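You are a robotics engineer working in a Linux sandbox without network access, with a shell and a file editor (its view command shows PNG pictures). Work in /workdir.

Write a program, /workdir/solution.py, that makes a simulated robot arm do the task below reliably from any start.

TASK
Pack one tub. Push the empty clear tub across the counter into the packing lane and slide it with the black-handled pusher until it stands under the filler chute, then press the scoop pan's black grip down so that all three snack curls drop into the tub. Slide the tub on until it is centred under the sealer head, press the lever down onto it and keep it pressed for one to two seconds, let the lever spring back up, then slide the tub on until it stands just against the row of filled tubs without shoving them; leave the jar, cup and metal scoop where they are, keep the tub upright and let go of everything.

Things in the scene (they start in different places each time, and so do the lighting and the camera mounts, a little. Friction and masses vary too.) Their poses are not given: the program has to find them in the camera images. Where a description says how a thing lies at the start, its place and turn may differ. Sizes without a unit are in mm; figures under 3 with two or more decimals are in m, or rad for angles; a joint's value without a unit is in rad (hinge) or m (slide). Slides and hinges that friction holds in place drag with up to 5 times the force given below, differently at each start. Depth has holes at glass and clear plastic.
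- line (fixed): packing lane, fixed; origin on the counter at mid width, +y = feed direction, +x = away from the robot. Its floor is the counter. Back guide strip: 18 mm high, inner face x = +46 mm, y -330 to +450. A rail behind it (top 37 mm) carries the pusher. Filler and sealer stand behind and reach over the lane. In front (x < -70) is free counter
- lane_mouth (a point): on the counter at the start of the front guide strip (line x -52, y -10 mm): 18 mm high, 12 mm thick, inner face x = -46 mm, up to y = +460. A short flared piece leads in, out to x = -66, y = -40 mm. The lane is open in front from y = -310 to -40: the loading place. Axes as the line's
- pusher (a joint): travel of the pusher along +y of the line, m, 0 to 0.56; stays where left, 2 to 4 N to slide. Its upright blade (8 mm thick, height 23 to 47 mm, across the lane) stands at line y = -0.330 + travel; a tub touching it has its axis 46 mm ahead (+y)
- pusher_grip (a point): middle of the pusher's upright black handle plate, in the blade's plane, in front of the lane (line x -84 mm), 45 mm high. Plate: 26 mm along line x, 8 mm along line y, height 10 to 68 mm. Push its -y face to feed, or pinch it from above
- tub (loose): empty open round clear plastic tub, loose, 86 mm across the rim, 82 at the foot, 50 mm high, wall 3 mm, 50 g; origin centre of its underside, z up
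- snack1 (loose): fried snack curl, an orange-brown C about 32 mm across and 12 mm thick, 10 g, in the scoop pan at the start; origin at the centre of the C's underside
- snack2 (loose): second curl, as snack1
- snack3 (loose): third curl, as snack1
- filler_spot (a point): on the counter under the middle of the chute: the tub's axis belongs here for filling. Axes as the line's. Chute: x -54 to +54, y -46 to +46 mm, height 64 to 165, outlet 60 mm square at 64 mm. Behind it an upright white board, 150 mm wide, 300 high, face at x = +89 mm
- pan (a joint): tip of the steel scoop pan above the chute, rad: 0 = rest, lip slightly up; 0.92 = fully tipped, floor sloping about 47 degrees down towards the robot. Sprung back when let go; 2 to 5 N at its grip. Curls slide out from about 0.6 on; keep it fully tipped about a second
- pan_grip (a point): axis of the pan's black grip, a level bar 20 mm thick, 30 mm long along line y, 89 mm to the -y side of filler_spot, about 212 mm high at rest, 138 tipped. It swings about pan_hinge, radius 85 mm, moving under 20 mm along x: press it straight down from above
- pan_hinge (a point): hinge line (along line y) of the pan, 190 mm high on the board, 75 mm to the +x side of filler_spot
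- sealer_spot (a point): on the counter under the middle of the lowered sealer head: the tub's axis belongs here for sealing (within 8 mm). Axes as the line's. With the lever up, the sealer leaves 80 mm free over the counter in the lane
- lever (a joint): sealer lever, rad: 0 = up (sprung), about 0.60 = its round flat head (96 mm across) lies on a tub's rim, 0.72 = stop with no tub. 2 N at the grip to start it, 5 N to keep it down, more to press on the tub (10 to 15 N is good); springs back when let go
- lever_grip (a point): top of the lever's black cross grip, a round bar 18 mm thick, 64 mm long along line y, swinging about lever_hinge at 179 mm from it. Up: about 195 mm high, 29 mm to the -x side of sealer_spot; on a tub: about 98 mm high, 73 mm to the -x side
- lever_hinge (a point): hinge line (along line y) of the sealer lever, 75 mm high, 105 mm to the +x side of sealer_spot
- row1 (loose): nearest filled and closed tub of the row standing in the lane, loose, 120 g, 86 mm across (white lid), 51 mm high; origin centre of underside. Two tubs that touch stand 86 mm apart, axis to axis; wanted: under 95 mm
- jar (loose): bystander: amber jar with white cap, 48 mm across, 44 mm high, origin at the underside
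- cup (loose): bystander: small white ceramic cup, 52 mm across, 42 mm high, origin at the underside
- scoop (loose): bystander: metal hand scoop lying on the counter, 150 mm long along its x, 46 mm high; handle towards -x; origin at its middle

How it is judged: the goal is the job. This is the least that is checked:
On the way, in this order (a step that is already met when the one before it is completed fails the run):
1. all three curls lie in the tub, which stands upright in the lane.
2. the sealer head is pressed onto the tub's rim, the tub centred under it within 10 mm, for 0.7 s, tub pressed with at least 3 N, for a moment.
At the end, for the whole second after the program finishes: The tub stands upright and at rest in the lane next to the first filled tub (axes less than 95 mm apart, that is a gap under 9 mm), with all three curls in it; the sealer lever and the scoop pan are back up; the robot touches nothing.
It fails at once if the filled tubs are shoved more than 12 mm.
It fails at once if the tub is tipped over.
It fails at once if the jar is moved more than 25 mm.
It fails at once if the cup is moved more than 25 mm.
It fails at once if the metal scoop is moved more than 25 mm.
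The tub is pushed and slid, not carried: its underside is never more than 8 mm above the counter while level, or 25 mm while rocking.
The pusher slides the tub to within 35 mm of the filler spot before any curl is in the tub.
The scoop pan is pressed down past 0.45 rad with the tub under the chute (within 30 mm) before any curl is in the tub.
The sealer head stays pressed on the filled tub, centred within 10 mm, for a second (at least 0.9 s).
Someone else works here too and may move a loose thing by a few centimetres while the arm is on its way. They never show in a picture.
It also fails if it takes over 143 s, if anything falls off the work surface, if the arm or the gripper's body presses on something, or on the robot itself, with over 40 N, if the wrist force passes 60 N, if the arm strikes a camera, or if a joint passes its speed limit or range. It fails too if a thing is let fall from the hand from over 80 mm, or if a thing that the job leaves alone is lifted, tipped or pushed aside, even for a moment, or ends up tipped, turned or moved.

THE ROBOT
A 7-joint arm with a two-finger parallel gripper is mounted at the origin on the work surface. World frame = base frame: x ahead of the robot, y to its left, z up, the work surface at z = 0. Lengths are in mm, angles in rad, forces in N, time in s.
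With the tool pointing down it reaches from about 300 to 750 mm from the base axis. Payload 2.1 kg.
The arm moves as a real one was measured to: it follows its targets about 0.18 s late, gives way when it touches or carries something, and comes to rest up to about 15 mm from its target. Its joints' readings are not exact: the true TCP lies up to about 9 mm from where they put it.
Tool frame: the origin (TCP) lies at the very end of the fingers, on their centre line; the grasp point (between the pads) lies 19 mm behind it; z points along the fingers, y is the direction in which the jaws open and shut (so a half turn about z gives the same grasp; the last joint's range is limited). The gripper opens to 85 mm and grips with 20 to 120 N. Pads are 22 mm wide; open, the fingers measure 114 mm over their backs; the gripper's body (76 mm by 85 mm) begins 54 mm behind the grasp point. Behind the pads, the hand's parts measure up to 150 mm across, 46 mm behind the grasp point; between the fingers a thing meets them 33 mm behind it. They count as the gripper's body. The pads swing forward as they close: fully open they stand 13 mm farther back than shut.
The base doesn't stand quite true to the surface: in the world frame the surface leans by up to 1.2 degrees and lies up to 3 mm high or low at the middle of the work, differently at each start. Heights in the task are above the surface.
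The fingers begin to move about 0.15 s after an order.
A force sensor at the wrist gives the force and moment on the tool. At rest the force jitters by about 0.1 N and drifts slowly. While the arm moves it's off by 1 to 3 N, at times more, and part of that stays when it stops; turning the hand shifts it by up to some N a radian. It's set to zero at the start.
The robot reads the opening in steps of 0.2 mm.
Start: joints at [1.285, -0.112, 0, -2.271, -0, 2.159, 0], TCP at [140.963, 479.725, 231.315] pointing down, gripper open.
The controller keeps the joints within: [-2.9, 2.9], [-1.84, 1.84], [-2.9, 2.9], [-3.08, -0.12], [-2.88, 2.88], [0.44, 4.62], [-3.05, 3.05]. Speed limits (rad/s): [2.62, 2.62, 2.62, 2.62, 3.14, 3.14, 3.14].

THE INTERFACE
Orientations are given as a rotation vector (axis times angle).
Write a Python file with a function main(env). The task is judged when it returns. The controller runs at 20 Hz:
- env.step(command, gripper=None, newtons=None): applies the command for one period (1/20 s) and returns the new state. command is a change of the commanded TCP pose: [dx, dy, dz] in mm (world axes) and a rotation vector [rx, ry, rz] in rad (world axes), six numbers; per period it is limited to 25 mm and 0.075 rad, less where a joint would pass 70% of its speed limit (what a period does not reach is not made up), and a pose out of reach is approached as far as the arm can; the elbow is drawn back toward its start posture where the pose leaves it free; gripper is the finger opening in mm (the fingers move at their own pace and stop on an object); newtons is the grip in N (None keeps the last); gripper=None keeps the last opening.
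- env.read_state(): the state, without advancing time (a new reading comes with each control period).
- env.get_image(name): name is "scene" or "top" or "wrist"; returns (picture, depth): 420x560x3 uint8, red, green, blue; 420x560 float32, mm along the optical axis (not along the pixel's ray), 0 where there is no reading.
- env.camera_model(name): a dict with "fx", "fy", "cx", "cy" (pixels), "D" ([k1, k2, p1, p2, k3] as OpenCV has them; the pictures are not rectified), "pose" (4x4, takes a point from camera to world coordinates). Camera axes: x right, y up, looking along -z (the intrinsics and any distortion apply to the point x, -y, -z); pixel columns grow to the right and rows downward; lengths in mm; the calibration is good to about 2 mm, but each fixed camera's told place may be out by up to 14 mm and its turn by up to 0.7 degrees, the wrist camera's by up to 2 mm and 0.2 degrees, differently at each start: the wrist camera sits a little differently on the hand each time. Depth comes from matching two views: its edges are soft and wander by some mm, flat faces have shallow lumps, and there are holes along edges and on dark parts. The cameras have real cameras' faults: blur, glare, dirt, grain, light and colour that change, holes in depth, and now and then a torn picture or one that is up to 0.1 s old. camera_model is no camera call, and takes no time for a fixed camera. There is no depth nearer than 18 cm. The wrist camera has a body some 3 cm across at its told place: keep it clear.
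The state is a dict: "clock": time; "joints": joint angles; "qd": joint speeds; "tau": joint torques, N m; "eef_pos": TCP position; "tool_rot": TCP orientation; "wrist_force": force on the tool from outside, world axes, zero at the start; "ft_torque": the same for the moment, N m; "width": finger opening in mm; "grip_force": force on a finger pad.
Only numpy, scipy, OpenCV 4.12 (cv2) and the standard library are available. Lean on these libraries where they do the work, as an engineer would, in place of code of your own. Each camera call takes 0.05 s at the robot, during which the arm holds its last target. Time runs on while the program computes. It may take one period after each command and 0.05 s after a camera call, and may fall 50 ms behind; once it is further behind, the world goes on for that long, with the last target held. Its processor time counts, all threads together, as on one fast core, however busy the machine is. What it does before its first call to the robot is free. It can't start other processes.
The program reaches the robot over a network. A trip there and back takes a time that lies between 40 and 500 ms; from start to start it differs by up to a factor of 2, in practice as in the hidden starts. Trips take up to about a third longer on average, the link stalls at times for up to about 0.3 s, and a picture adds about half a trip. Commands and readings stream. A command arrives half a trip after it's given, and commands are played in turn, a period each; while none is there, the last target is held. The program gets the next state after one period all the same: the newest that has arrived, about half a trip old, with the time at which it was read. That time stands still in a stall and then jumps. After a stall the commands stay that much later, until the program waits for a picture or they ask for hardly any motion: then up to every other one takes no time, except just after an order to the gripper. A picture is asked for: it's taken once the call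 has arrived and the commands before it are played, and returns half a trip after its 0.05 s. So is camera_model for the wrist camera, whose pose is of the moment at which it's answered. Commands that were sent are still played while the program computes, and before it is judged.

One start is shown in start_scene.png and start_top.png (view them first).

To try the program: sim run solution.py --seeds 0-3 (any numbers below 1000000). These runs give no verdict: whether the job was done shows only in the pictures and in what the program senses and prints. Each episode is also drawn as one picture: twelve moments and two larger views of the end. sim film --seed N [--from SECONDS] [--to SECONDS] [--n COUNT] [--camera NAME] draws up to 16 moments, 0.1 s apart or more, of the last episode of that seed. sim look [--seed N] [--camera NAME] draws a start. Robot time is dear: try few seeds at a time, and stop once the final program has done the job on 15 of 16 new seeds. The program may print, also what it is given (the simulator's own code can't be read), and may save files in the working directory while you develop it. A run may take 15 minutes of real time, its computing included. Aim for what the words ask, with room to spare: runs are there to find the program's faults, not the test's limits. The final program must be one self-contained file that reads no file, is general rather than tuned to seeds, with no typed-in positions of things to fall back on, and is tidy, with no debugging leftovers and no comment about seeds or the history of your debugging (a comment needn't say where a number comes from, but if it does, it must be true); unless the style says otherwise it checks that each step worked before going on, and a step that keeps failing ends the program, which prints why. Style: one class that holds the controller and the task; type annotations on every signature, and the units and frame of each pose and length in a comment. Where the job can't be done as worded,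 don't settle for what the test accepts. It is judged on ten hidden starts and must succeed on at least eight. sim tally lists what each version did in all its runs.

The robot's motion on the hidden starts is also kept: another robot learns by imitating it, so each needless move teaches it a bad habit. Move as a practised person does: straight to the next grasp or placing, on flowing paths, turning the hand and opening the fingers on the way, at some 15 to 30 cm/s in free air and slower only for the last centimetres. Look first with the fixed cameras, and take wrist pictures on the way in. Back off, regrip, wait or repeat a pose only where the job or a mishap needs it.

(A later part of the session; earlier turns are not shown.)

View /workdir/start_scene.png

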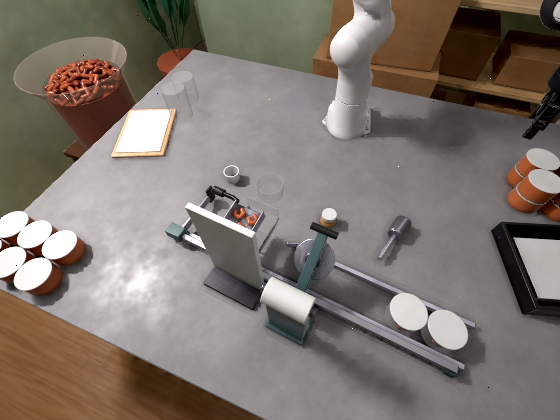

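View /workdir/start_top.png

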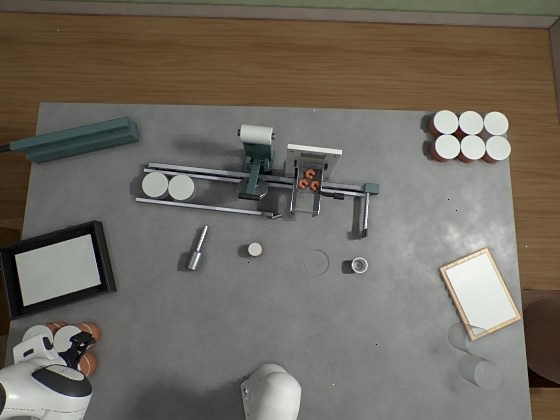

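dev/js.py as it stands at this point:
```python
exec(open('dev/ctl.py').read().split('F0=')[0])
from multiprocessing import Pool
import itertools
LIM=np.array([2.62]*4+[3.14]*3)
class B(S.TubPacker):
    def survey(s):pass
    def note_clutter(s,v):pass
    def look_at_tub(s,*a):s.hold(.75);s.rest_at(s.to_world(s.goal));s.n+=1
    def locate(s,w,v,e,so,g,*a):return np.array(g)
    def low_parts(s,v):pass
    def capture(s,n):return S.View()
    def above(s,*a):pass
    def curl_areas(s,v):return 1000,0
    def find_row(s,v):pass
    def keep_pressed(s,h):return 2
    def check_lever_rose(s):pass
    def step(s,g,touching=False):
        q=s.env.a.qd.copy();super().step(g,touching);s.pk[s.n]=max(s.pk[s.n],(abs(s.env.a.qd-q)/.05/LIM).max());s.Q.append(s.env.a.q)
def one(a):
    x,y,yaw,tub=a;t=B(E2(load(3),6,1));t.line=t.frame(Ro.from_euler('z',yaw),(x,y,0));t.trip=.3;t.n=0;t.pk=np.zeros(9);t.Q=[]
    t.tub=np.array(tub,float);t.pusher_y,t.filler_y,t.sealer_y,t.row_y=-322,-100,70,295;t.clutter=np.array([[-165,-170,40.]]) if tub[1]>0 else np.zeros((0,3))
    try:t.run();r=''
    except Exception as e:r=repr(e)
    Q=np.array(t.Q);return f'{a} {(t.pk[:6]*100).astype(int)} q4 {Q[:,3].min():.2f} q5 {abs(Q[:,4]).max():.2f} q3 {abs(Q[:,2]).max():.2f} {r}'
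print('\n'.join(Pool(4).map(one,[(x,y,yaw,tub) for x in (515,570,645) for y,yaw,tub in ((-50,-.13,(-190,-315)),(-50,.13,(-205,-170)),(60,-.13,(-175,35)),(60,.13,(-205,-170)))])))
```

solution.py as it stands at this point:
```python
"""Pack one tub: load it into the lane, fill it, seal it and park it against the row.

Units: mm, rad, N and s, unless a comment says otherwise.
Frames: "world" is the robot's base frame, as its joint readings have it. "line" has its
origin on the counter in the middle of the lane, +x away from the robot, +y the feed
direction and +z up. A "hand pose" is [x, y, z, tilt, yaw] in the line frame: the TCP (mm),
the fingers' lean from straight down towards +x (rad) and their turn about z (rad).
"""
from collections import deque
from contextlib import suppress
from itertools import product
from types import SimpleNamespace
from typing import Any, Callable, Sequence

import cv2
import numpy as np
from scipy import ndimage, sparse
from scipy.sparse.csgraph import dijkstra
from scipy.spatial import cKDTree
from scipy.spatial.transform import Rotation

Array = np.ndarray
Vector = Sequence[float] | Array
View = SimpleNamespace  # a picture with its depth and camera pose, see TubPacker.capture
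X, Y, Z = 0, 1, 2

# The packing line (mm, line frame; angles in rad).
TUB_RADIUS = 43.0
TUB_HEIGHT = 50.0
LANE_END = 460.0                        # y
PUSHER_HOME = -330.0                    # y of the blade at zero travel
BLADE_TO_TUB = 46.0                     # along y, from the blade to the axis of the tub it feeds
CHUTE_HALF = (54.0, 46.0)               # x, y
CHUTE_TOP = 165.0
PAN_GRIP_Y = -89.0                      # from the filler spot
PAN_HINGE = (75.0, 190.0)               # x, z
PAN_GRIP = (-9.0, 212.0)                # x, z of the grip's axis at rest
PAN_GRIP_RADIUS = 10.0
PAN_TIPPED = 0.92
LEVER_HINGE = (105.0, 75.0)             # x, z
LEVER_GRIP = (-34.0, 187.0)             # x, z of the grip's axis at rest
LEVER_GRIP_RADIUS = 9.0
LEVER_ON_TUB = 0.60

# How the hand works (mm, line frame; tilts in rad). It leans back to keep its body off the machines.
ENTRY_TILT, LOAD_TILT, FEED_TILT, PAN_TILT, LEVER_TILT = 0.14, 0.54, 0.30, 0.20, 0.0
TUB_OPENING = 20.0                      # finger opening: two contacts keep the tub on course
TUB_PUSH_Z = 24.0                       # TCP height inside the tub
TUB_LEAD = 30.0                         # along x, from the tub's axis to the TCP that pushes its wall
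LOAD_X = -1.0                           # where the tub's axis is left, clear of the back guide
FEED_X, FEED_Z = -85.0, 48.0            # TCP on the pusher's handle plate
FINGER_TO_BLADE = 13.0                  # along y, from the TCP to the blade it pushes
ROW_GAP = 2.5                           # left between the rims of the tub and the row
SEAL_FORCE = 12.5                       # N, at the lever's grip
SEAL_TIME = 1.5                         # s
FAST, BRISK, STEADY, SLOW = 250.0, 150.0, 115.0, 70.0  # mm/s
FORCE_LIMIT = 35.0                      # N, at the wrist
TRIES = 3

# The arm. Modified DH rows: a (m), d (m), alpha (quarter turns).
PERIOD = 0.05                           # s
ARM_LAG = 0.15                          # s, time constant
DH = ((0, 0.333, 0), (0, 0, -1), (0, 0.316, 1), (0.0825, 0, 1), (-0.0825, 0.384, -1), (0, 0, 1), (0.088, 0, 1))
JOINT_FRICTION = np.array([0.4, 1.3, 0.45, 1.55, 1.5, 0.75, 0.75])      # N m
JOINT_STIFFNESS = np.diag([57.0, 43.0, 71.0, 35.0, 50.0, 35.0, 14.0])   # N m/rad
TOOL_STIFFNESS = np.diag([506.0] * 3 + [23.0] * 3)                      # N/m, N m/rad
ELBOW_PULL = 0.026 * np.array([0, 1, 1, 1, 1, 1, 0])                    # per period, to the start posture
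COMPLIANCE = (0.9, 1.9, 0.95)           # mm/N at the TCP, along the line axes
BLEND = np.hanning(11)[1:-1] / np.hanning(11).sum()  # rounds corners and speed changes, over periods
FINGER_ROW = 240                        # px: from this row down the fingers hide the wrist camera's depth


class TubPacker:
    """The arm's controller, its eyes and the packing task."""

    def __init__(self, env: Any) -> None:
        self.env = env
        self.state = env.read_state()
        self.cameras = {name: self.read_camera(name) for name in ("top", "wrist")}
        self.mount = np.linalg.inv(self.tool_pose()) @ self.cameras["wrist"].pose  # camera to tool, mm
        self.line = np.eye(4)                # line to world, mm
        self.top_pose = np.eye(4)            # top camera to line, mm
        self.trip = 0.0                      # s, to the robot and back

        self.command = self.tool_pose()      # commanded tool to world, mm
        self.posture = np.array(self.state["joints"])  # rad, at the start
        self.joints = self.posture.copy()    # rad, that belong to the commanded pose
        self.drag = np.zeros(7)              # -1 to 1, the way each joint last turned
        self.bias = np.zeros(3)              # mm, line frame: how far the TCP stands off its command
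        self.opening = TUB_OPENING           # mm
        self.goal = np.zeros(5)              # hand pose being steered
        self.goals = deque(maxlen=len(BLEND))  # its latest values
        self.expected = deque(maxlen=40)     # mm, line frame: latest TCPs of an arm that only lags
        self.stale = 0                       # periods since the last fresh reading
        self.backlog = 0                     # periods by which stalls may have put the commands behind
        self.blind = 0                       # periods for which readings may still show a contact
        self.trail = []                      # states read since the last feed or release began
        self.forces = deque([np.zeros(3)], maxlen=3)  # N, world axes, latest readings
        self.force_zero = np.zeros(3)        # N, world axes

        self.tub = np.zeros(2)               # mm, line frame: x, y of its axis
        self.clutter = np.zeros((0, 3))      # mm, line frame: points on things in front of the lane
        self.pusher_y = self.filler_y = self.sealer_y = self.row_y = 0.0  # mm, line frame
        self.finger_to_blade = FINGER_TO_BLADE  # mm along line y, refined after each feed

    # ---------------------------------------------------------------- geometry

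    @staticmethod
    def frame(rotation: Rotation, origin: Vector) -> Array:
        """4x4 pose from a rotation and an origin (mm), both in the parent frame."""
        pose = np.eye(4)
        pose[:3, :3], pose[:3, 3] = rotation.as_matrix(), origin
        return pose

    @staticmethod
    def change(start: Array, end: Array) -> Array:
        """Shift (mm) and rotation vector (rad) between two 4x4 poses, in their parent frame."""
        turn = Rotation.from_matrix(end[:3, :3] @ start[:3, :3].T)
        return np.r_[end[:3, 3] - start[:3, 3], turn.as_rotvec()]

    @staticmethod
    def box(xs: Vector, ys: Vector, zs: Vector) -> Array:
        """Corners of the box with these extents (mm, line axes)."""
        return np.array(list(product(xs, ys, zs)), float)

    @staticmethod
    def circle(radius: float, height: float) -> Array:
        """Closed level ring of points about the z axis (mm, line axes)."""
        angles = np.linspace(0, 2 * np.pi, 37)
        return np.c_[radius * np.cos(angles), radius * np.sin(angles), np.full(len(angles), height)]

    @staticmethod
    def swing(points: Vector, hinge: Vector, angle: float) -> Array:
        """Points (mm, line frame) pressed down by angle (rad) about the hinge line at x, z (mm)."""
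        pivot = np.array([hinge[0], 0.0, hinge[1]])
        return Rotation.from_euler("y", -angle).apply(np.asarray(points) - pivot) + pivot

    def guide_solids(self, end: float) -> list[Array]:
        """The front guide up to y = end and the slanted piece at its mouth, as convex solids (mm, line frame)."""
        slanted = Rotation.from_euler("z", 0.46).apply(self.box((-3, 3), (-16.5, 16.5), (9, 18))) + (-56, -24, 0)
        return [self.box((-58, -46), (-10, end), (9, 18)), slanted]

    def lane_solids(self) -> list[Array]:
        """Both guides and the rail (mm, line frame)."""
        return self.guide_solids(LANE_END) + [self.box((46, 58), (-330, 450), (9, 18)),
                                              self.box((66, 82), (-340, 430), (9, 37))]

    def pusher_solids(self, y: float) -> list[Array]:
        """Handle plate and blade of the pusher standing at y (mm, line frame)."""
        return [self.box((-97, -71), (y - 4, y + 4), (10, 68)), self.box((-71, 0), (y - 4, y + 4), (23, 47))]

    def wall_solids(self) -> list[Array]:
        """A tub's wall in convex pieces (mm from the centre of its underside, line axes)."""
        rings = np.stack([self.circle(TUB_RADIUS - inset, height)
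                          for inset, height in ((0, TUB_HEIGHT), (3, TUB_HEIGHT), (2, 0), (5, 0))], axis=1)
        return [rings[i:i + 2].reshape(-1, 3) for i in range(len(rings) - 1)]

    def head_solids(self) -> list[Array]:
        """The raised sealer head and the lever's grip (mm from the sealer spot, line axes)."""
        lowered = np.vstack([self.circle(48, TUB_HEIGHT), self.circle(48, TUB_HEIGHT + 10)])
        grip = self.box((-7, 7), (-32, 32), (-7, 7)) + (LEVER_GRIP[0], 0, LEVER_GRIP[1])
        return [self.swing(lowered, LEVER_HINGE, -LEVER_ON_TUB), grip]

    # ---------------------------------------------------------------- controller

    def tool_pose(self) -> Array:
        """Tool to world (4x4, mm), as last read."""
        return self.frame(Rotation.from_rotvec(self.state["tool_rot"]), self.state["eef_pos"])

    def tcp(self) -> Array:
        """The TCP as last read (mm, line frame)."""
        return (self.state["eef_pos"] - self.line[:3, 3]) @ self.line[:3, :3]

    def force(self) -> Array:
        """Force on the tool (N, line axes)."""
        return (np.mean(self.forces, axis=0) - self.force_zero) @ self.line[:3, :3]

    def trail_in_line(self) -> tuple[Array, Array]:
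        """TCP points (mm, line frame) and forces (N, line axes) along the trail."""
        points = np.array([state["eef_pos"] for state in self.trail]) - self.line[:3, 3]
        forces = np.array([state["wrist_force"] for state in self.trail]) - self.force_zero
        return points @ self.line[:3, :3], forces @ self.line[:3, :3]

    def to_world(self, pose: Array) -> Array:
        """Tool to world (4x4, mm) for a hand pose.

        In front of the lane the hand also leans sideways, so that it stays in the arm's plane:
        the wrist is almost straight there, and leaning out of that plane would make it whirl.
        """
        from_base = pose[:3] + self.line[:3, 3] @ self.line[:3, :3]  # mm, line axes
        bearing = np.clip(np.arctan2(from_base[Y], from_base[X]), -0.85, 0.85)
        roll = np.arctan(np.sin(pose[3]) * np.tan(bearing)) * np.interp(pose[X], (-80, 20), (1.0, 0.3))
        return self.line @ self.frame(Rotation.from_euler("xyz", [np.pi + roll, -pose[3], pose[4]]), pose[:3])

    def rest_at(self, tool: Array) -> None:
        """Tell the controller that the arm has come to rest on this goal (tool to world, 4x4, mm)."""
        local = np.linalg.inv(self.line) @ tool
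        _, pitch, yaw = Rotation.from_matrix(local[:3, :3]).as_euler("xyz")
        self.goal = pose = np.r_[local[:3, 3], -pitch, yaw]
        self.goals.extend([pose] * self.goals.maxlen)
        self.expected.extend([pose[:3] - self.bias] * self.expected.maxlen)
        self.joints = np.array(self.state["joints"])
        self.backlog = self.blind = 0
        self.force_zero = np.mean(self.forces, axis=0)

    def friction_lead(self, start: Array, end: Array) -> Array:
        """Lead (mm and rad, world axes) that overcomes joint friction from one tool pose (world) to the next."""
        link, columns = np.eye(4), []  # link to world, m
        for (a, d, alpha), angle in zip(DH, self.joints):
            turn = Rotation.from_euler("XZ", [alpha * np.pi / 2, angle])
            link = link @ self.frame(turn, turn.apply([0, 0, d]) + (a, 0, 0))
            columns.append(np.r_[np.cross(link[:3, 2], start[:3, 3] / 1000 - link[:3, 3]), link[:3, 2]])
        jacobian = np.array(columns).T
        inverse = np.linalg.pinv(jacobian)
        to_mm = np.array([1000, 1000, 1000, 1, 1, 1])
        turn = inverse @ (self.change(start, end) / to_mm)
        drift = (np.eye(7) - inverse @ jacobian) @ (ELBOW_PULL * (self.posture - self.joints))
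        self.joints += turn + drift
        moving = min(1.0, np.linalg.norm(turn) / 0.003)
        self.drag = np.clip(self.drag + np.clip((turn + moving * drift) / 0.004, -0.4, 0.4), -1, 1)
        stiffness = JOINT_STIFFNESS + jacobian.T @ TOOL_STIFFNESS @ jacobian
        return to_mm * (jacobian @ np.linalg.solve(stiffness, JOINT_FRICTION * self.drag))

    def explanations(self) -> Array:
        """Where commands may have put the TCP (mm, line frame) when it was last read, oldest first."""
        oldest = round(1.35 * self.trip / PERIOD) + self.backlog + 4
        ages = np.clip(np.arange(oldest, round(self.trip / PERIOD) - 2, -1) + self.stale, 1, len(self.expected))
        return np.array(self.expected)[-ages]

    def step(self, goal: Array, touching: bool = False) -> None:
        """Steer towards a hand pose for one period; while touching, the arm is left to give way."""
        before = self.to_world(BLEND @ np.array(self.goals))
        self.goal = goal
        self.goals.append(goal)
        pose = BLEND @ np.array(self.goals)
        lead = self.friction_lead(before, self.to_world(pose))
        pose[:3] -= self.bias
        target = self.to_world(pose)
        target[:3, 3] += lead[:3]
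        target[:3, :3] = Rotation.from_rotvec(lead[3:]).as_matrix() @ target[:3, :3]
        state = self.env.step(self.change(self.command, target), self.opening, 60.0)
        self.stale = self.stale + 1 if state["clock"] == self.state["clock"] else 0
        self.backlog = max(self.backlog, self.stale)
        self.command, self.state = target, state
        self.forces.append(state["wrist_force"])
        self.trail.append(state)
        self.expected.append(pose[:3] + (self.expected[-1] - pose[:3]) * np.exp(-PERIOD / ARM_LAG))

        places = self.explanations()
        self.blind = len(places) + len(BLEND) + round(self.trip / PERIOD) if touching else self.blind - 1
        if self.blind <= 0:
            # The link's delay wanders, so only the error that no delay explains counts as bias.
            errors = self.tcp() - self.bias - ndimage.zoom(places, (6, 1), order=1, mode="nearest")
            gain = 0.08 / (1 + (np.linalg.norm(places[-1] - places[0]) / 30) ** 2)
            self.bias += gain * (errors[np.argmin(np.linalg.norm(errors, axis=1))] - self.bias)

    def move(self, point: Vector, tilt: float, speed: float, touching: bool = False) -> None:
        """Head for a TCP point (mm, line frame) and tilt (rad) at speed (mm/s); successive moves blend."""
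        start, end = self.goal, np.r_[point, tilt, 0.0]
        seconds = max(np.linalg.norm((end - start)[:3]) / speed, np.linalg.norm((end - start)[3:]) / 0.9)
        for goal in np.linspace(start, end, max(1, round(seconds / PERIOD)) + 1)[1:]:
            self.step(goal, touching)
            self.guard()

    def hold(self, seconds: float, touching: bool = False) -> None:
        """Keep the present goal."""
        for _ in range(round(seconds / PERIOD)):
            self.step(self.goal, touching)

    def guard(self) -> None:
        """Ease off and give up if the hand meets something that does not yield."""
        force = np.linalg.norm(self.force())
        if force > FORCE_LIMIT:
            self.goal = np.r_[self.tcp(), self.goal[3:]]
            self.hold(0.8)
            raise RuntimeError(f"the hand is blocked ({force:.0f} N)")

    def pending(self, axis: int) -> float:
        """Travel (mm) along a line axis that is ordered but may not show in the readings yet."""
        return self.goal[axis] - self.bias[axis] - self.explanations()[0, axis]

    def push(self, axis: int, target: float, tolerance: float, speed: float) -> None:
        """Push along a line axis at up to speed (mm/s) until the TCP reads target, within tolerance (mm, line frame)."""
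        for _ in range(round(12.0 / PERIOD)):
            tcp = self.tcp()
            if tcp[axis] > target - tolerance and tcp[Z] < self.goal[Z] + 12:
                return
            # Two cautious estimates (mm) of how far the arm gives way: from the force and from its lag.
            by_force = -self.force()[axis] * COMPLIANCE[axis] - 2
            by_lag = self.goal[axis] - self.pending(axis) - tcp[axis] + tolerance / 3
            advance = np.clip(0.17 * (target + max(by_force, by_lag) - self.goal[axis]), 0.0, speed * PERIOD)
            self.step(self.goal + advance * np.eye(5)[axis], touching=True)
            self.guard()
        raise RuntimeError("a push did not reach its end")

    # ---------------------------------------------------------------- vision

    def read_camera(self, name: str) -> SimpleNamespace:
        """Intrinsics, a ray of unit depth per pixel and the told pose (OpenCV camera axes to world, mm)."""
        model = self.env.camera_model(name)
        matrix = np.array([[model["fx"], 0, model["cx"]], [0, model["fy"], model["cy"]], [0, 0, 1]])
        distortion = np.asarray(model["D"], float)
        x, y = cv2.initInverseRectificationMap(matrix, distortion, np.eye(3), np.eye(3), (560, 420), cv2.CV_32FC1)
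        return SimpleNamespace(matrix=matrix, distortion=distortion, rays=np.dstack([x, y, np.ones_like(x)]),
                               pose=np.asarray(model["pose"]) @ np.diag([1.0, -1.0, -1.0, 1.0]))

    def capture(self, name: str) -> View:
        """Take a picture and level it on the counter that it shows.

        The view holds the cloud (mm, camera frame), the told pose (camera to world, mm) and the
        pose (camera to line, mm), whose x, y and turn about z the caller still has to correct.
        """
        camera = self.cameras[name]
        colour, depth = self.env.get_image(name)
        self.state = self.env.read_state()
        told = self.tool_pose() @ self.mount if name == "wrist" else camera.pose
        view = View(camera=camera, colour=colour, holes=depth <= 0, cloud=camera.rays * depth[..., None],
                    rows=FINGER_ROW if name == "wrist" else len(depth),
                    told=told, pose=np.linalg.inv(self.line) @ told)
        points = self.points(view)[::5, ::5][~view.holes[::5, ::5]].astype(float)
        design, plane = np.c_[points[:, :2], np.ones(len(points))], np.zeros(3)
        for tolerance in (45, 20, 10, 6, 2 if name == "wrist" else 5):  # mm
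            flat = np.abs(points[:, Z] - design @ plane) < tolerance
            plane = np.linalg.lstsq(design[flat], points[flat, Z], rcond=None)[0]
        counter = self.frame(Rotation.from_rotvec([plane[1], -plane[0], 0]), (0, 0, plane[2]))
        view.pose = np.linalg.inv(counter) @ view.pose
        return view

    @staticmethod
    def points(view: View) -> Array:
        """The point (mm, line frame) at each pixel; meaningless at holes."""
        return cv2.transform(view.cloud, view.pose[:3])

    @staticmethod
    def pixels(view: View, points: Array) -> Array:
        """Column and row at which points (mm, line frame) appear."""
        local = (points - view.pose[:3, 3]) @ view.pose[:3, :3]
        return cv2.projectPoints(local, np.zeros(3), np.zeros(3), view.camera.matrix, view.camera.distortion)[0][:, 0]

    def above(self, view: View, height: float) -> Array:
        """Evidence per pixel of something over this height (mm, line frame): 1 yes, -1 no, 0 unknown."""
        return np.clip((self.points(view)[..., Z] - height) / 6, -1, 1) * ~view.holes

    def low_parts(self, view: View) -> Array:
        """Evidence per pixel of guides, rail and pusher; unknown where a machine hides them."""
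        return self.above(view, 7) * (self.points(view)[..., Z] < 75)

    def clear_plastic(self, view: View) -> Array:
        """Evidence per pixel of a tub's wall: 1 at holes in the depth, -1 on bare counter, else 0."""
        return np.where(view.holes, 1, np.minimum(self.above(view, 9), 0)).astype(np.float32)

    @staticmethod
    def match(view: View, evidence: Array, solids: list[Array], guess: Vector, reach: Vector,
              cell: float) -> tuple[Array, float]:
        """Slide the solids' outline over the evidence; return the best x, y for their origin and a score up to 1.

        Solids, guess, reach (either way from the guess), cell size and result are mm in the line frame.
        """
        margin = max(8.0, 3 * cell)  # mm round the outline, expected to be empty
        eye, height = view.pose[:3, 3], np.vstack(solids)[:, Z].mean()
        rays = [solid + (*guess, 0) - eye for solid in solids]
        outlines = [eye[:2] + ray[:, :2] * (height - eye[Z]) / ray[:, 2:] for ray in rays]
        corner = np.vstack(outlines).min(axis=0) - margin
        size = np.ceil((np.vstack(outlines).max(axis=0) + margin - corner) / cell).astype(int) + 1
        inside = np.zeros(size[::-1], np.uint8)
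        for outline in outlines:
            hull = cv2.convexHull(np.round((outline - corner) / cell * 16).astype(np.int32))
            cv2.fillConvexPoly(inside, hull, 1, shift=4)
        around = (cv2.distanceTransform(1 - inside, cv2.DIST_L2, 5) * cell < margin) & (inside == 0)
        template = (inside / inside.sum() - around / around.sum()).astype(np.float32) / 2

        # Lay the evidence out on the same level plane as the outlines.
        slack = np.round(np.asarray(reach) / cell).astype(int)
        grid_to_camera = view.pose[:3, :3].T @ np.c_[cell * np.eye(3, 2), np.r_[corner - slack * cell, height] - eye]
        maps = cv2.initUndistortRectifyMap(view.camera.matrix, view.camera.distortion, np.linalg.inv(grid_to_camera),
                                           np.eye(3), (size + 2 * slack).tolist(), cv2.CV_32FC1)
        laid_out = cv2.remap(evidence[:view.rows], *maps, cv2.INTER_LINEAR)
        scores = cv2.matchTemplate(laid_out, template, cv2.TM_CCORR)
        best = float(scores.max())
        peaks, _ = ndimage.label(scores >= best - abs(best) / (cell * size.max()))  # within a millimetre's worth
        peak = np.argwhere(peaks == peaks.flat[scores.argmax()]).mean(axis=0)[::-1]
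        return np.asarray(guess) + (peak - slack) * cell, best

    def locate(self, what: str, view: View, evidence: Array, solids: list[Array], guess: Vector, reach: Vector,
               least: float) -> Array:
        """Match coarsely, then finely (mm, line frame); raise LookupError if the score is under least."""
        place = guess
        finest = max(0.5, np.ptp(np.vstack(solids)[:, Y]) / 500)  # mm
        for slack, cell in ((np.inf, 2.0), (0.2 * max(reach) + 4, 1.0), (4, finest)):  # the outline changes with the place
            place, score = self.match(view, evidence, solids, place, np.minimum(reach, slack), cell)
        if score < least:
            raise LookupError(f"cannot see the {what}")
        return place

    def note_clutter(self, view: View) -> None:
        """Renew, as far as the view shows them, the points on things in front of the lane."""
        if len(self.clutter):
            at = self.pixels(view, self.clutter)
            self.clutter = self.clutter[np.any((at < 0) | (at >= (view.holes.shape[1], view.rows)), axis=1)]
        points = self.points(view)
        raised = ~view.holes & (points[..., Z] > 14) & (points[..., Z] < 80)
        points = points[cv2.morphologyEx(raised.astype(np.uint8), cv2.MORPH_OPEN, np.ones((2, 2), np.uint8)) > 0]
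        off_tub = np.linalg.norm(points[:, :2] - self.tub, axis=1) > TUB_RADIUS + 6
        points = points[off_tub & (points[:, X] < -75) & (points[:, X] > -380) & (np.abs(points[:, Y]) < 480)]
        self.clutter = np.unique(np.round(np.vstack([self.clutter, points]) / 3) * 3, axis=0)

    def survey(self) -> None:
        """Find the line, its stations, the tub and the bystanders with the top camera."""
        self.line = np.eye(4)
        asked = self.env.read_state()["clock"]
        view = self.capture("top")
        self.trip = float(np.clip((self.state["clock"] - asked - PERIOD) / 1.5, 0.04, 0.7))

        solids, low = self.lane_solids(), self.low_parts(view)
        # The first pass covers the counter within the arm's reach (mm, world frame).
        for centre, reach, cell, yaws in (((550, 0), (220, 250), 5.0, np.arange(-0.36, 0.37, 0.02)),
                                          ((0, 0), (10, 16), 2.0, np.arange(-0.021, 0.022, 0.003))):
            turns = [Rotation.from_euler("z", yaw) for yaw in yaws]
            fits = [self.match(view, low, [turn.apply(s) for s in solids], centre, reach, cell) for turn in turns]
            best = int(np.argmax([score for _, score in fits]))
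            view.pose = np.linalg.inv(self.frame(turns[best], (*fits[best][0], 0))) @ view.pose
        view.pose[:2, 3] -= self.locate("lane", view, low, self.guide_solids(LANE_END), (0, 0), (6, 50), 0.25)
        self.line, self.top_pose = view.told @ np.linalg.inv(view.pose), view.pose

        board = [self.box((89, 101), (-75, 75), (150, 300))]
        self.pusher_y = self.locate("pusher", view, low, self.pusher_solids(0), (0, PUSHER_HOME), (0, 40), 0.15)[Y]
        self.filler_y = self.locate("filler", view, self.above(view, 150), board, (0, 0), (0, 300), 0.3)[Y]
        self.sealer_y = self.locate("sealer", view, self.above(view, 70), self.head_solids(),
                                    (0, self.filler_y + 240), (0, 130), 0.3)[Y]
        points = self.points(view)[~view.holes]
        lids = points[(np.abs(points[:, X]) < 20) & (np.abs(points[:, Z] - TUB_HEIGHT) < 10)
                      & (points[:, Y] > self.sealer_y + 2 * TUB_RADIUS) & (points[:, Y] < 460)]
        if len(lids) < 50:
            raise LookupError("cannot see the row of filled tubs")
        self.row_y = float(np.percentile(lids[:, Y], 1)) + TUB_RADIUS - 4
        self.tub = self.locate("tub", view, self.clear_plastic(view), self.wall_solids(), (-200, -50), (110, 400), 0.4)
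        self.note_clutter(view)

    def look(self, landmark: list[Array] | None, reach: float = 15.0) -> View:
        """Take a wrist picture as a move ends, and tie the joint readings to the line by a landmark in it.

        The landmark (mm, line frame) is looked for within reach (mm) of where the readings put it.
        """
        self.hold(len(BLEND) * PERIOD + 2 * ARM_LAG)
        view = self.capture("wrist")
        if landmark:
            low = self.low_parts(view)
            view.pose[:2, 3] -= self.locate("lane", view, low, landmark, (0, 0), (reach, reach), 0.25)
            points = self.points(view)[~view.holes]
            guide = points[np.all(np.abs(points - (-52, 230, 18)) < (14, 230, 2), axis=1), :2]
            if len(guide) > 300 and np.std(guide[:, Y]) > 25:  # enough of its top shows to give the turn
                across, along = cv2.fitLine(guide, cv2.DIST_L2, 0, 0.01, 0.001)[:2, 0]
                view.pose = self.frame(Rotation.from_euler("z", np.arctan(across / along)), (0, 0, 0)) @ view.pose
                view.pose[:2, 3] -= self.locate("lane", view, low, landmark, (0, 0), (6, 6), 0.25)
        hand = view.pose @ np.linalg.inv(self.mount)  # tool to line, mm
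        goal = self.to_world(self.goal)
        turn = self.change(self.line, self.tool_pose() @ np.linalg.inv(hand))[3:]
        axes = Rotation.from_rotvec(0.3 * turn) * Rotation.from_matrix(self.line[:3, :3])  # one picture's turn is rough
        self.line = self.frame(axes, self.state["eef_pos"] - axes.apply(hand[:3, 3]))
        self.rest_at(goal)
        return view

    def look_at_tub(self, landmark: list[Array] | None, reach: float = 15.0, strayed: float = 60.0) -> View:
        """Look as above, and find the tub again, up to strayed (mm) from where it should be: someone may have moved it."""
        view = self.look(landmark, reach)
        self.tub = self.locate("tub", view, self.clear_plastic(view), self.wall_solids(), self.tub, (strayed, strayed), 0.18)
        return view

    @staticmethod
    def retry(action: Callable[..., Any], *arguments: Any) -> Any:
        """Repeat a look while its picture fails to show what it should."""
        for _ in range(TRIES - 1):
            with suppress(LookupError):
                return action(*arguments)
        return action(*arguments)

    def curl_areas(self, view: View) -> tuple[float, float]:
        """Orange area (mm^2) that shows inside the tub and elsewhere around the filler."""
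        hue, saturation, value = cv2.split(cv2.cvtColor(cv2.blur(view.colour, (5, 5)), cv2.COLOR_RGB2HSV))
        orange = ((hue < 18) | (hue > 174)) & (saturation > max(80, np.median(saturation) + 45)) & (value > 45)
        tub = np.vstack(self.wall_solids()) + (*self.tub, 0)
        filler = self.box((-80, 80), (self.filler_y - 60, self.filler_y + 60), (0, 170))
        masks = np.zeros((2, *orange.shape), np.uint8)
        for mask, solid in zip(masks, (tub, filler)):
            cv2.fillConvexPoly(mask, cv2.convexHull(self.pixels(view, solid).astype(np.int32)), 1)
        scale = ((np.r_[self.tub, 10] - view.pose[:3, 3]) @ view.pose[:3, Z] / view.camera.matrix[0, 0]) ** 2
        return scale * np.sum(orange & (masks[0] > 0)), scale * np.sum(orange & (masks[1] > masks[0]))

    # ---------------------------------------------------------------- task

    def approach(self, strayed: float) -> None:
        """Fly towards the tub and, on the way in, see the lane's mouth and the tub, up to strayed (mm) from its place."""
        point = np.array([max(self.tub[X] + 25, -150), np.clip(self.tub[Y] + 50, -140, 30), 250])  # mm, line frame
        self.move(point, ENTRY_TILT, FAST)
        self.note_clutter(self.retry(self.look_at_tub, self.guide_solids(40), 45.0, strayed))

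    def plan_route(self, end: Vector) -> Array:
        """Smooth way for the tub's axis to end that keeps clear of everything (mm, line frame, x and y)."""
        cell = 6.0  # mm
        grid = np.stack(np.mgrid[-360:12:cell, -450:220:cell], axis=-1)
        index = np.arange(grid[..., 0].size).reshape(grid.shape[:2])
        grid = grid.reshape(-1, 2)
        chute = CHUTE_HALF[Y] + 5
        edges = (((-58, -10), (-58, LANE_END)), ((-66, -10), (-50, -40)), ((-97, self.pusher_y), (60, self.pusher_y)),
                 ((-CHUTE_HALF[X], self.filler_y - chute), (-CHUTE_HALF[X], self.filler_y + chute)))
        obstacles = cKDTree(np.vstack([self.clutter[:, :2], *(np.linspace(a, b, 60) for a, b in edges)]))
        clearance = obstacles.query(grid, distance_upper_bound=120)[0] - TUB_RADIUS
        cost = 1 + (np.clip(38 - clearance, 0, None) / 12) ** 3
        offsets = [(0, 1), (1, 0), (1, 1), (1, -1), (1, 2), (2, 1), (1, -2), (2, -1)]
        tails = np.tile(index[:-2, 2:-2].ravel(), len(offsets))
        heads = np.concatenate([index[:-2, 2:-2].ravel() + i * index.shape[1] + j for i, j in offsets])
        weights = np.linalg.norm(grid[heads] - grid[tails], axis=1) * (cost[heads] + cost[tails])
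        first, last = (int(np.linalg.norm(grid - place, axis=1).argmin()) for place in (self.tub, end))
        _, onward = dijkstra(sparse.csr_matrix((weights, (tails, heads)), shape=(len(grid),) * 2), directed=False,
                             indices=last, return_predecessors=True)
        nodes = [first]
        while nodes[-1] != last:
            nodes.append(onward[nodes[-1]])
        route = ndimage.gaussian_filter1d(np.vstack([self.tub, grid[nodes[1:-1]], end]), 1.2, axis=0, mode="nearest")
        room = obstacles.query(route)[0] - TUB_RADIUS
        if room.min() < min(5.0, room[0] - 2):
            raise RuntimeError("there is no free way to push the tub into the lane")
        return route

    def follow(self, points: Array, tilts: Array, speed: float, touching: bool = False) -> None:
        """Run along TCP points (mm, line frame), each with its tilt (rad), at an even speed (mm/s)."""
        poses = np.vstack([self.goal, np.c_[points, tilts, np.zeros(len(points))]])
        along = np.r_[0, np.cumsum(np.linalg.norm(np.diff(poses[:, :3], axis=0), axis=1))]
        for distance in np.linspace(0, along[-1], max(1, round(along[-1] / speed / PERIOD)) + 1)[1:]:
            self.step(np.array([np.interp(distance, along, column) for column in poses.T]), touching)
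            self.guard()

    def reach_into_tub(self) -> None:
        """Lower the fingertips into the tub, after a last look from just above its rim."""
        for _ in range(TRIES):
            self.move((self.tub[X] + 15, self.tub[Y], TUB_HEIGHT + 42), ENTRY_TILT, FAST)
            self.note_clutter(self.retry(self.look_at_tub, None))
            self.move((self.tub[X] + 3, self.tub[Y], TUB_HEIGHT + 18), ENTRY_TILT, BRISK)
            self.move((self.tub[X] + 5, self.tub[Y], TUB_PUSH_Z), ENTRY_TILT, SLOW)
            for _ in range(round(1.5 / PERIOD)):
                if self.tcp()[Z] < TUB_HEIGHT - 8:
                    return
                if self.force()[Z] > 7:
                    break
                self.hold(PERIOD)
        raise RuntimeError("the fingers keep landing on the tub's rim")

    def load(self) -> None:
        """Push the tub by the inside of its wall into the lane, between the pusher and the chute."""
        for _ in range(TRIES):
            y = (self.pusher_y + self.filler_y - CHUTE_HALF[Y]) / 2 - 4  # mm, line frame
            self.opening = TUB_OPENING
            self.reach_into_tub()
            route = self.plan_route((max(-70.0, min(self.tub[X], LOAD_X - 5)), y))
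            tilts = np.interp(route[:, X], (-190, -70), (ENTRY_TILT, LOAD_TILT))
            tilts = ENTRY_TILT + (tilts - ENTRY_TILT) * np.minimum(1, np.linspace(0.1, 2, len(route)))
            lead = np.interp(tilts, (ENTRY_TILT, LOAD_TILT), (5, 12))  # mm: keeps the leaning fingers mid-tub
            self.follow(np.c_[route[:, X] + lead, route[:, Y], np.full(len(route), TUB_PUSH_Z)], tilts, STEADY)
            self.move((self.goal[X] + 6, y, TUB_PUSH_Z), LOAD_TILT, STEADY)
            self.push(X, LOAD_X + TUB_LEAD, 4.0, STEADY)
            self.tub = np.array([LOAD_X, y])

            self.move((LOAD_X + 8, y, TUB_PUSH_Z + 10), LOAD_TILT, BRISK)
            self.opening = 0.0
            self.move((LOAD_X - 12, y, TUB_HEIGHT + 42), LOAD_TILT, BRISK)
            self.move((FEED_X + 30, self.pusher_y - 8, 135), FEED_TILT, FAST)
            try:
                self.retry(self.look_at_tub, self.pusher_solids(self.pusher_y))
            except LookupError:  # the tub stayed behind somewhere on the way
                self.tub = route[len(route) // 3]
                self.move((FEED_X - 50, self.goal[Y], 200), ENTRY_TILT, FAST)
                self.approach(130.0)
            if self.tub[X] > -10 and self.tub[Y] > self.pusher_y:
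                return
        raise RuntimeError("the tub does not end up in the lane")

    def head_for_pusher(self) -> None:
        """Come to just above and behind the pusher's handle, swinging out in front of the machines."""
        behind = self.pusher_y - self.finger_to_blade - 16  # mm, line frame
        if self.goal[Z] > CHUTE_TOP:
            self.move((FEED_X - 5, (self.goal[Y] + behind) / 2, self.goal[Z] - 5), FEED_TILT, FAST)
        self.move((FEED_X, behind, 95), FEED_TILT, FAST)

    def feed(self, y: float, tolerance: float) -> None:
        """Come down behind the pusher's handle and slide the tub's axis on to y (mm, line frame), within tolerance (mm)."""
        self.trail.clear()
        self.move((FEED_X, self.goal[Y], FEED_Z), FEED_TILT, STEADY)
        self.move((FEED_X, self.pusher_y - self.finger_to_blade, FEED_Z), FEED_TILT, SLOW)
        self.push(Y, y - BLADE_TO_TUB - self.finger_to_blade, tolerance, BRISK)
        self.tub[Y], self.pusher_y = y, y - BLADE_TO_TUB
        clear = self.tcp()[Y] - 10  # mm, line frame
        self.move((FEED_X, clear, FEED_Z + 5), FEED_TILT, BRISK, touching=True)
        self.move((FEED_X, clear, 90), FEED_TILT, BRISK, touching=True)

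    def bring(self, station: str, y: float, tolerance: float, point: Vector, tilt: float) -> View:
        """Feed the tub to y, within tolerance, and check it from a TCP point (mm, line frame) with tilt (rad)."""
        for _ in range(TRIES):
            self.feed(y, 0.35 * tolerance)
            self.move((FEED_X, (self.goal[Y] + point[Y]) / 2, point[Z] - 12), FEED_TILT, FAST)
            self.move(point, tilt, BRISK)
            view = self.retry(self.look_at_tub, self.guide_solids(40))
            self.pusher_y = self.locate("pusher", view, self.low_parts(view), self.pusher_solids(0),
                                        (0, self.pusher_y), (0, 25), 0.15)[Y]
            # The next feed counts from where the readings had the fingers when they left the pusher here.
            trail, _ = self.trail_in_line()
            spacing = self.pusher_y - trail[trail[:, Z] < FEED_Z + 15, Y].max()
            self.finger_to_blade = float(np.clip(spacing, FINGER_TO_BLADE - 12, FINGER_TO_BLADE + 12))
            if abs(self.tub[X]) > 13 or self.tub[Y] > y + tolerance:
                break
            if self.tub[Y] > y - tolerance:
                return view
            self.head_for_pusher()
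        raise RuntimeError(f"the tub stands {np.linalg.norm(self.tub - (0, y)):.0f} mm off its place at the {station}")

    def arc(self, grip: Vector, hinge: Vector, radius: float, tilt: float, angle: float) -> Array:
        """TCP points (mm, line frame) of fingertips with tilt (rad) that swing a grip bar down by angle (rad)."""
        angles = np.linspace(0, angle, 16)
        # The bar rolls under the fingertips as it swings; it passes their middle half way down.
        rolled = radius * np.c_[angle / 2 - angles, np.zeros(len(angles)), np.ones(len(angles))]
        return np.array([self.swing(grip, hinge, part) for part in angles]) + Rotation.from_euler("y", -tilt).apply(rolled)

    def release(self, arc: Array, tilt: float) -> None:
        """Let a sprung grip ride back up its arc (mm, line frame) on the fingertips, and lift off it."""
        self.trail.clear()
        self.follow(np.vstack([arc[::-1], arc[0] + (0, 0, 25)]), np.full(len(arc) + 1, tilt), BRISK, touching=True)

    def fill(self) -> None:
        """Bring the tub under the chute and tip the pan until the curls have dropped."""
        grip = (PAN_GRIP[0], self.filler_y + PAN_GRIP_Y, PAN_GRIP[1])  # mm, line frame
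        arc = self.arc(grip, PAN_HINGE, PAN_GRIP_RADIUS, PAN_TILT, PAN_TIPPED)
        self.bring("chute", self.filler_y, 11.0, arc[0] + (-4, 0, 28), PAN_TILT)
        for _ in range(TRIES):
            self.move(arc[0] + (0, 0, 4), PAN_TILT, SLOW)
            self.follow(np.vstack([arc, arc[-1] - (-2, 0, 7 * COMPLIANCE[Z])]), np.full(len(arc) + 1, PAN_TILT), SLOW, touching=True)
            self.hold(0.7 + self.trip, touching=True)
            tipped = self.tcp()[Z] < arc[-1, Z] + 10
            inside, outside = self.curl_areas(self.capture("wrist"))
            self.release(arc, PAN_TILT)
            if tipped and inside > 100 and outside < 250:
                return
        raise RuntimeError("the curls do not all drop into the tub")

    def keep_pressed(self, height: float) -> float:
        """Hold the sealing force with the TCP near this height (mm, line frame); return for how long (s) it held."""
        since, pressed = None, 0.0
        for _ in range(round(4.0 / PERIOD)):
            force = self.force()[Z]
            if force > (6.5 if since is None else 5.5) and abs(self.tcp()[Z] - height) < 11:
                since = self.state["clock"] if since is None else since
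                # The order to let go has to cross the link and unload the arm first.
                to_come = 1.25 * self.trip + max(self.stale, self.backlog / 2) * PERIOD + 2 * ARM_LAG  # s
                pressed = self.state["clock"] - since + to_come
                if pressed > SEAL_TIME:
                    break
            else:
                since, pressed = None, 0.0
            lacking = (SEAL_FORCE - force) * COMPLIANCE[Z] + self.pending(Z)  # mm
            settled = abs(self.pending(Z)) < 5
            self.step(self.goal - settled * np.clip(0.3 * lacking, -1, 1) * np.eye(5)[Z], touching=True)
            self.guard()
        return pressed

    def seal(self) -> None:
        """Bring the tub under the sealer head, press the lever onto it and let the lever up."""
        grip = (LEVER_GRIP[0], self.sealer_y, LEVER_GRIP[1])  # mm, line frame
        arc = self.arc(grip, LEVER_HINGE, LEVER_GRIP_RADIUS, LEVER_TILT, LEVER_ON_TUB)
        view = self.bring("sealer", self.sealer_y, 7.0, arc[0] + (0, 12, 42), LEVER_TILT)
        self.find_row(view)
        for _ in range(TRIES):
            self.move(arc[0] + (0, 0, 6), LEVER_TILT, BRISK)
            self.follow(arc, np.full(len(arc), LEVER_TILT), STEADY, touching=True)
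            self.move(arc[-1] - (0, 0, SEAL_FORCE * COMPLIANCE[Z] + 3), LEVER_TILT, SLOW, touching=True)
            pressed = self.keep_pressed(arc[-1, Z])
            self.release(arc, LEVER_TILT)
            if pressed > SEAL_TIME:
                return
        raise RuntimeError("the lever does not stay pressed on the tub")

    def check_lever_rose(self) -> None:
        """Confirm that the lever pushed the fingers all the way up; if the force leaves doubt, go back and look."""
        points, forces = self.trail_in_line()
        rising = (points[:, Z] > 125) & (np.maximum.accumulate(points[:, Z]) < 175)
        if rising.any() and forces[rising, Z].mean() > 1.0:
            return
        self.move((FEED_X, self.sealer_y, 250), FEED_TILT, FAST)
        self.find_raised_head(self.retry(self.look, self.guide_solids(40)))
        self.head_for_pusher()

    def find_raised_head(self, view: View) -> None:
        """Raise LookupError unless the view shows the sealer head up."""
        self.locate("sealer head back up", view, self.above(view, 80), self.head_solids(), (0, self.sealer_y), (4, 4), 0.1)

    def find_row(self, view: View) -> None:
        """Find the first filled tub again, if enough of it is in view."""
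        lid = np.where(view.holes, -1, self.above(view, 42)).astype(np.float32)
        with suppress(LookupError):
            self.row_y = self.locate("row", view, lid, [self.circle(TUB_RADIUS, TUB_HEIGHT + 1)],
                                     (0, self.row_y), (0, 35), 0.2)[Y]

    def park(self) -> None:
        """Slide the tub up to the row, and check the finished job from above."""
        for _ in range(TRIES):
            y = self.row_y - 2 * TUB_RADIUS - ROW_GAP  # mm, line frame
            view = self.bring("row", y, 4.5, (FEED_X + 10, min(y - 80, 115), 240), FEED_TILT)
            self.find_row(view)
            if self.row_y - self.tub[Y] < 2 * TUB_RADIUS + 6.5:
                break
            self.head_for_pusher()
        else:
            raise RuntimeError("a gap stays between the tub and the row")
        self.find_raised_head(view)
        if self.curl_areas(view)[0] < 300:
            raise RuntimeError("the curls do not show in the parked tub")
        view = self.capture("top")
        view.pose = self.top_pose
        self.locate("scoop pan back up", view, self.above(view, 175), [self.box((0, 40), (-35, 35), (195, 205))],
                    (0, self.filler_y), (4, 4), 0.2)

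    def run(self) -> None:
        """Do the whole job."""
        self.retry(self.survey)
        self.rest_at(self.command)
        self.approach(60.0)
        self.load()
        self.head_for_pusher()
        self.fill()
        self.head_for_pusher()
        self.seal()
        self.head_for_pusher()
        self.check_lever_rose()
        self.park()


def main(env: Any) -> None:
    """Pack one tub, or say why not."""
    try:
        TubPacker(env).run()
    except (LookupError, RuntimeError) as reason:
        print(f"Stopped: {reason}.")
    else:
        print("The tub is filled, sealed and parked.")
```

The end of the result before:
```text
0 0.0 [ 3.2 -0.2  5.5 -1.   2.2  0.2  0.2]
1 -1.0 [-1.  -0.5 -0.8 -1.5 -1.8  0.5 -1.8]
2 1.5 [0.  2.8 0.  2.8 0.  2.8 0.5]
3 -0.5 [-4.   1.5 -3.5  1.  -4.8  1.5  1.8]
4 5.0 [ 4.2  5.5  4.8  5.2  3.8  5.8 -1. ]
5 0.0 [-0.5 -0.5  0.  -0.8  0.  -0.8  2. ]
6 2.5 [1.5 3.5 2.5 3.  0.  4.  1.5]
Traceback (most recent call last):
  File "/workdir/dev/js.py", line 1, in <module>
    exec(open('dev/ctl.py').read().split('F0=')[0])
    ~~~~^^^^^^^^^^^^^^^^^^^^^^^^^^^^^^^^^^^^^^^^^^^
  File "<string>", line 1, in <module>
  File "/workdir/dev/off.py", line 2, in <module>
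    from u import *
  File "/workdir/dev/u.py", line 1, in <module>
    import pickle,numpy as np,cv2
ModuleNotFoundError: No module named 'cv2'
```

```bash
cd /workdir; export OMP_NUM_THREADS=1 OPENBLAS_NUM_THREADS=1; (cat dev/ed.py; cat <<'E'
rep('''        self.note_clutter(self.retry(self.look_at_tub, self.guide_solids(40), 45.0, strayed))
''','''        before = self.tub
        self.note_clutter(self.retry(self.look_at_tub, self.guide_solids(40), 45.0, strayed))
        # The top camera has the spacing of things right, but the lane's ends only roughly.
        # A tub that was left where it stood shows by how much they are out.
        if np.linalg.norm(self.tub - before) < 9:
            self.shift_stations(self.tub[Y] - before[Y])

    def shift_stations(self, shift: float) -> None:
        """Correct the places of pusher, filler, sealer and row alike by shift (mm along line y)."""
        self.pusher_y += shift
        self.filler_y += shift
        self.sealer_y += shift
        self.row_y += shift
''')
rep('''    def bring(self, station: str, y: float, tolerance: float, point: Vector, tilt: float) -> View:
        """Feed the tub to y, within tolerance, and check it from a TCP point (mm, line frame) with tilt (rad)."""
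''','''    def bring(self, station: str, y: float, tolerance: float, point: Vector, tilt: float,
              remeasure: Callable[[View], float] | None = None) -> View:
        """Feed the tub to y, within tolerance, and check it from a TCP point (mm, line frame) with tilt (rad).

        If given, remeasure takes a better y (mm, line frame) from that view.
        """
''')
rep('''            if abs(self.tub[X]) > 13 or''','''            y = remeasure(view) if remeasure else y
            if abs(self.tub[X]) > 18 or''')
rep("0.35 * tolerance","0.3 * tolerance")
rep('''view = self.bring("sealer", self.sealer_y, 7.0, arc[0] + (0, 12, 42), LEVER_TILT)''','''view = self.bring("sealer", self.sealer_y, 7.5, arc[0] + (0, 16, 44), LEVER_TILT, self.find_sealer)''')
rep("self.filler_y, 11.0","self.filler_y, 12.0")
between("    def find_raised_head","        if self.curl_areas(view)[0]",'''    def find_sealer(self, view: View) -> float:
        """The y (mm, line frame) of the sealer head; LookupError unless it is up."""
        return self.locate("sealer head raised", view, self.above(view, 80), self.head_solids(),
                           (0, self.sealer_y), (0, 6), 0.1)[Y]

    def parking_y(self) -> float:
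        """The y (mm, line frame) at which the tub stands just against the row."""
        return self.row_y - 2 * TUB_RADIUS - ROW_GAP

    def find_row(self, view: View) -> float:
        """Find the first filled tub again, if enough of its lid shows; return the parking y (mm, line frame)."""
        lid = np.where(view.holes, -1, self.above(view, 42)).astype(np.float32)
        with suppress(LookupError):
            self.row_y = self.locate("row", view, lid, [self.circle(TUB_RADIUS, TUB_HEIGHT + 1)],
                                     (0, self.row_y), (0, 35), 0.2)[Y]
        return self.parking_y()

    def park(self) -> None:
        """Slide the tub up to the row, and check the finished job from above."""
        y = self.parking_y()
        view = self.bring("row", y, 4.5, (FEED_X + 20, min(y - 80, 115), 240), FEED_TILT, self.find_row)
        self.find_sealer(view)
''')
rep("self.find_raised_head(self.retry","self.find_sealer(self.retry")
rep('''        goal = self.to_world(self.goal)
''','''        goal = self.to_world(self.goal)
        missed = self.change(goal, self.tool_pose())
        if np.linalg.norm(missed[:3]) > 18:  # more than friction explains: the robot dropped part of a command
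            self.command, goal, self.bias, self.drag = self.tool_pose(), self.tool_pose(), np.zeros(3), np.zeros(7)
''')
open('solution.py','w').write(s)
E
) | python3 -; sed -i 's/def find_row(s,v):pass/def find_row(s,v):return s.parking_y()/' dev/js.py; python3 dev/js.py
```

```text
(515, -50, -0.13, (-190, -315)) [ 25  31  56  57 100  55] q4 -2.91 q5 0.59 q3 0.93 
(515, -50, 0.13, (-205, -170)) [ 24  27  37  37  86 433] q4 -2.90 q5 1.00 q3 1.51 
(515, 60, -0.13, (-175, 35)) [ 21  29 604 275 163 103] q4 -3.25 q5 1.34 q3 2.02 
(515, 60, 0.13, (-205, -170)) [23 28 41 52 54 57] q4 -2.98 q5 0.53 q3 0.82 
(570, -50, -0.13, (-190, -315)) [23 28 35 30 46 58] q4 -2.84 q5 0.33 q3 0.59 
(570, -50, 0.13, (-205, -170)) [22 24 32 34 49 54] q4 -2.81 q5 0.32 q3 0.55 
(570, 60, -0.13, (-175, 35)) [19 26 87 38 49 62] q4 -3.08 q5 0.40 q3 0.73 
(570, 60, 0.13, (-205, -170)) [20 24 34 31 46 57] q4 -2.82 q5 0.27 q3 0.44 
(645, -50, -0.13, (-190, -315)) [20 23 34 33 50 65] q4 -2.75 q5 0.28 q3 0.52 
(645, -50, 0.13, (-205, -170)) [20 20 32 37 55 60] q4 -2.72 q5 0.25 q3 0.57 
(645, 60, -0.13, (-175, 35)) [16 22 36 31 54 69] q4 -2.86 q5 0.22 q3 0.32 
(645, 60, 0.13, (-205, -170)) [18 21 34 34 51 63] q4 -2.66 q5 0.22 q3 0.49
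```

```bash
cd /workdir; export OMP_NUM_THREADS=1 OPENBLAS_NUM_THREADS=1; (cat dev/ed.py; cat <<'E'
rep("ENTRY_TILT, LOAD_TILT, FEED_TILT, PAN_TILT, LEVER_TILT = 0.14, 0.54, 0.30, 0.20, 0.0","ENTRY_TILT, LOAD_TILT, VIEW_TILT, PAN_TILT, LEVER_TILT = 0.12, 0.52, 0.32, 0.20, 0.0")
rep("FEED_X, FEED_Z = -85.0, 48.0            # TCP on","FEED_Z = 48.0                           # TCP height on")
rep("(FEED_X + 30, self.pusher_y - 8, 135), FEED_TILT","(-55, self.pusher_y - 8, 135), VIEW_TILT")
rep("(FEED_X + 20, min(y - 80, 115), 240), FEED_TILT","(-68, min(y - 80, 115), 240), VIEW_TILT")
rep("(FEED_X, self.sealer_y, 250), FEED_TILT","(-80, self.sealer_y, 250), VIEW_TILT")
rep("FEED_X - 50","-135")
s=s.replace("FEED_TILT","self.feed_tilt").replace("FEED_X","self.feed_x")
rep("        self.finger_to_blade = FINGER_TO_BLADE ","        self.feed_x = self.feed_tilt = 0.0   # mm, line frame, and rad: the hand on the pusher's handle\n        self.finger_to_blade = FINGER_TO_BLADE ")
rep('''        from_base = pose[:3] + self.line[:3, 3] @ self.line[:3, :3]  # mm, line axes
''','''        from_base = pose[:2] - self.base()
''')
rep('''    def trail_in_line''','''    def base(self) -> Array:
        """The x, y of the robot's base (mm, line frame)."""
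        return -self.line[:3, 3] @ self.line[:3, :2]

    def tilt_limit(self, places: Vector) -> Array:
        """Most tilt (rad) that keeps the wrist bent when the TCP is low at these x, y (mm, line frame)."""
        return np.interp(np.linalg.norm(places - self.base(), axis=-1), (340, 430, 560), (0.03, 0.19, 0.52))

    def trail_in_line''')
between("            tilts = np.interp(route[:, X]","            self.push(X",'''            lead = 12 * np.linspace(0.4, 1, len(route))  # mm along x: keeps the leaning fingers mid-tub
            points = np.c_[route[:, X] + lead, route[:, Y], np.full(len(route), TUB_PUSH_Z)]
            tilts = np.interp(np.linalg.norm(route - route[-1], axis=1), (0, 140), (LOAD_TILT, self.goal[3]))
            self.follow(points, np.minimum(tilts, self.tilt_limit(points[:, :2] + (25, 0))), STEADY)
            self.move((self.goal[X] + 10, y, TUB_PUSH_Z), LOAD_TILT, STEADY)
''')
rep("max(-70.0, min(self.tub[X], LOAD_X - 5))","max(-45.0, min(self.tub[X], LOAD_X - 5))")
rep('''        self.rest_at(self.command)
''','''        # The less the hand can lean at the pusher, the farther out it keeps from the chute.
        self.feed_tilt = min(0.36, float(self.tilt_limit((-85, self.base()[Y]))))
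        self.feed_x = float(np.interp(self.feed_tilt, (0.19, 0.36), (-88, -80)))
        self.rest_at(self.command)
''')
rep('''            self.move((self.tub[X] + 3, self.tub[Y], TUB_HEIGHT + 18), ENTRY_TILT, BRISK)
            self.move((self.tub[X] + 5, self.tub[Y], TUB_PUSH_Z), ENTRY_TILT, SLOW)''','''            tilt = min(ENTRY_TILT, float(self.tilt_limit(self.tub)))
            self.move((self.tub[X] + 2, self.tub[Y], TUB_HEIGHT + 18), tilt, BRISK)
            self.move((self.tub[X] + 4, self.tub[Y], TUB_PUSH_Z), tilt, SLOW)''')
rep("point[Z] - 12), self.feed_tilt, FAST","point[Z] - 12), self.feed_tilt, 0.8 * FAST")
open('solution.py','w').write(s)
E
) | python3 -; python3 dev/js.py
```

```text
(515, -50, -0.13, (-190, -315)) [25 31 45 34 34 52] q4 -2.90 q5 0.39 q3 0.88 
(515, -50, 0.13, (-205, -170)) [24 26 27 20 33 45] q4 -2.87 q5 0.37 q3 0.58 
(515, 60, -0.13, (-175, 35)) [ 21  29 422  75  33  53] q4 -3.15 q5 0.89 q3 1.96 
(515, 60, 0.13, (-205, -170)) [22 28 30 28 34 51] q4 -2.92 q5 0.35 q3 0.73 
(570, -50, -0.13, (-190, -315)) [23 28 30 32 53 60] q4 -2.83 q5 0.32 q3 0.59 
(570, -50, 0.13, (-205, -170)) [22 23 29 33 49 53] q4 -2.80 q5 0.31 q3 0.56 
(570, 60, -0.13, (-175, 35)) [19 25 55 32 48 61] q4 -3.00 q5 0.32 q3 0.60 
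(570, 60, 0.13, (-205, -170)) [20 24 29 33 54 59] q4 -2.80 q5 0.26 q3 0.45 
(645, -50, -0.13, (-190, -315)) [20 23 29 39 60 62] q4 -2.75 q5 0.26 q3 0.52 
(645, -50, 0.13, (-205, -170)) [21 19 27 44 67 57] q4 -2.72 q5 0.25 q3 0.58 
(645, 60, -0.13, (-175, 35)) [15 21 31 37 58 66] q4 -2.84 q5 0.21 q3 0.32 
(645, 60, 0.13, (-205, -170)) [18 21 29 41 62 61] q4 -2.65 q5 0.20 q3 0.50
```

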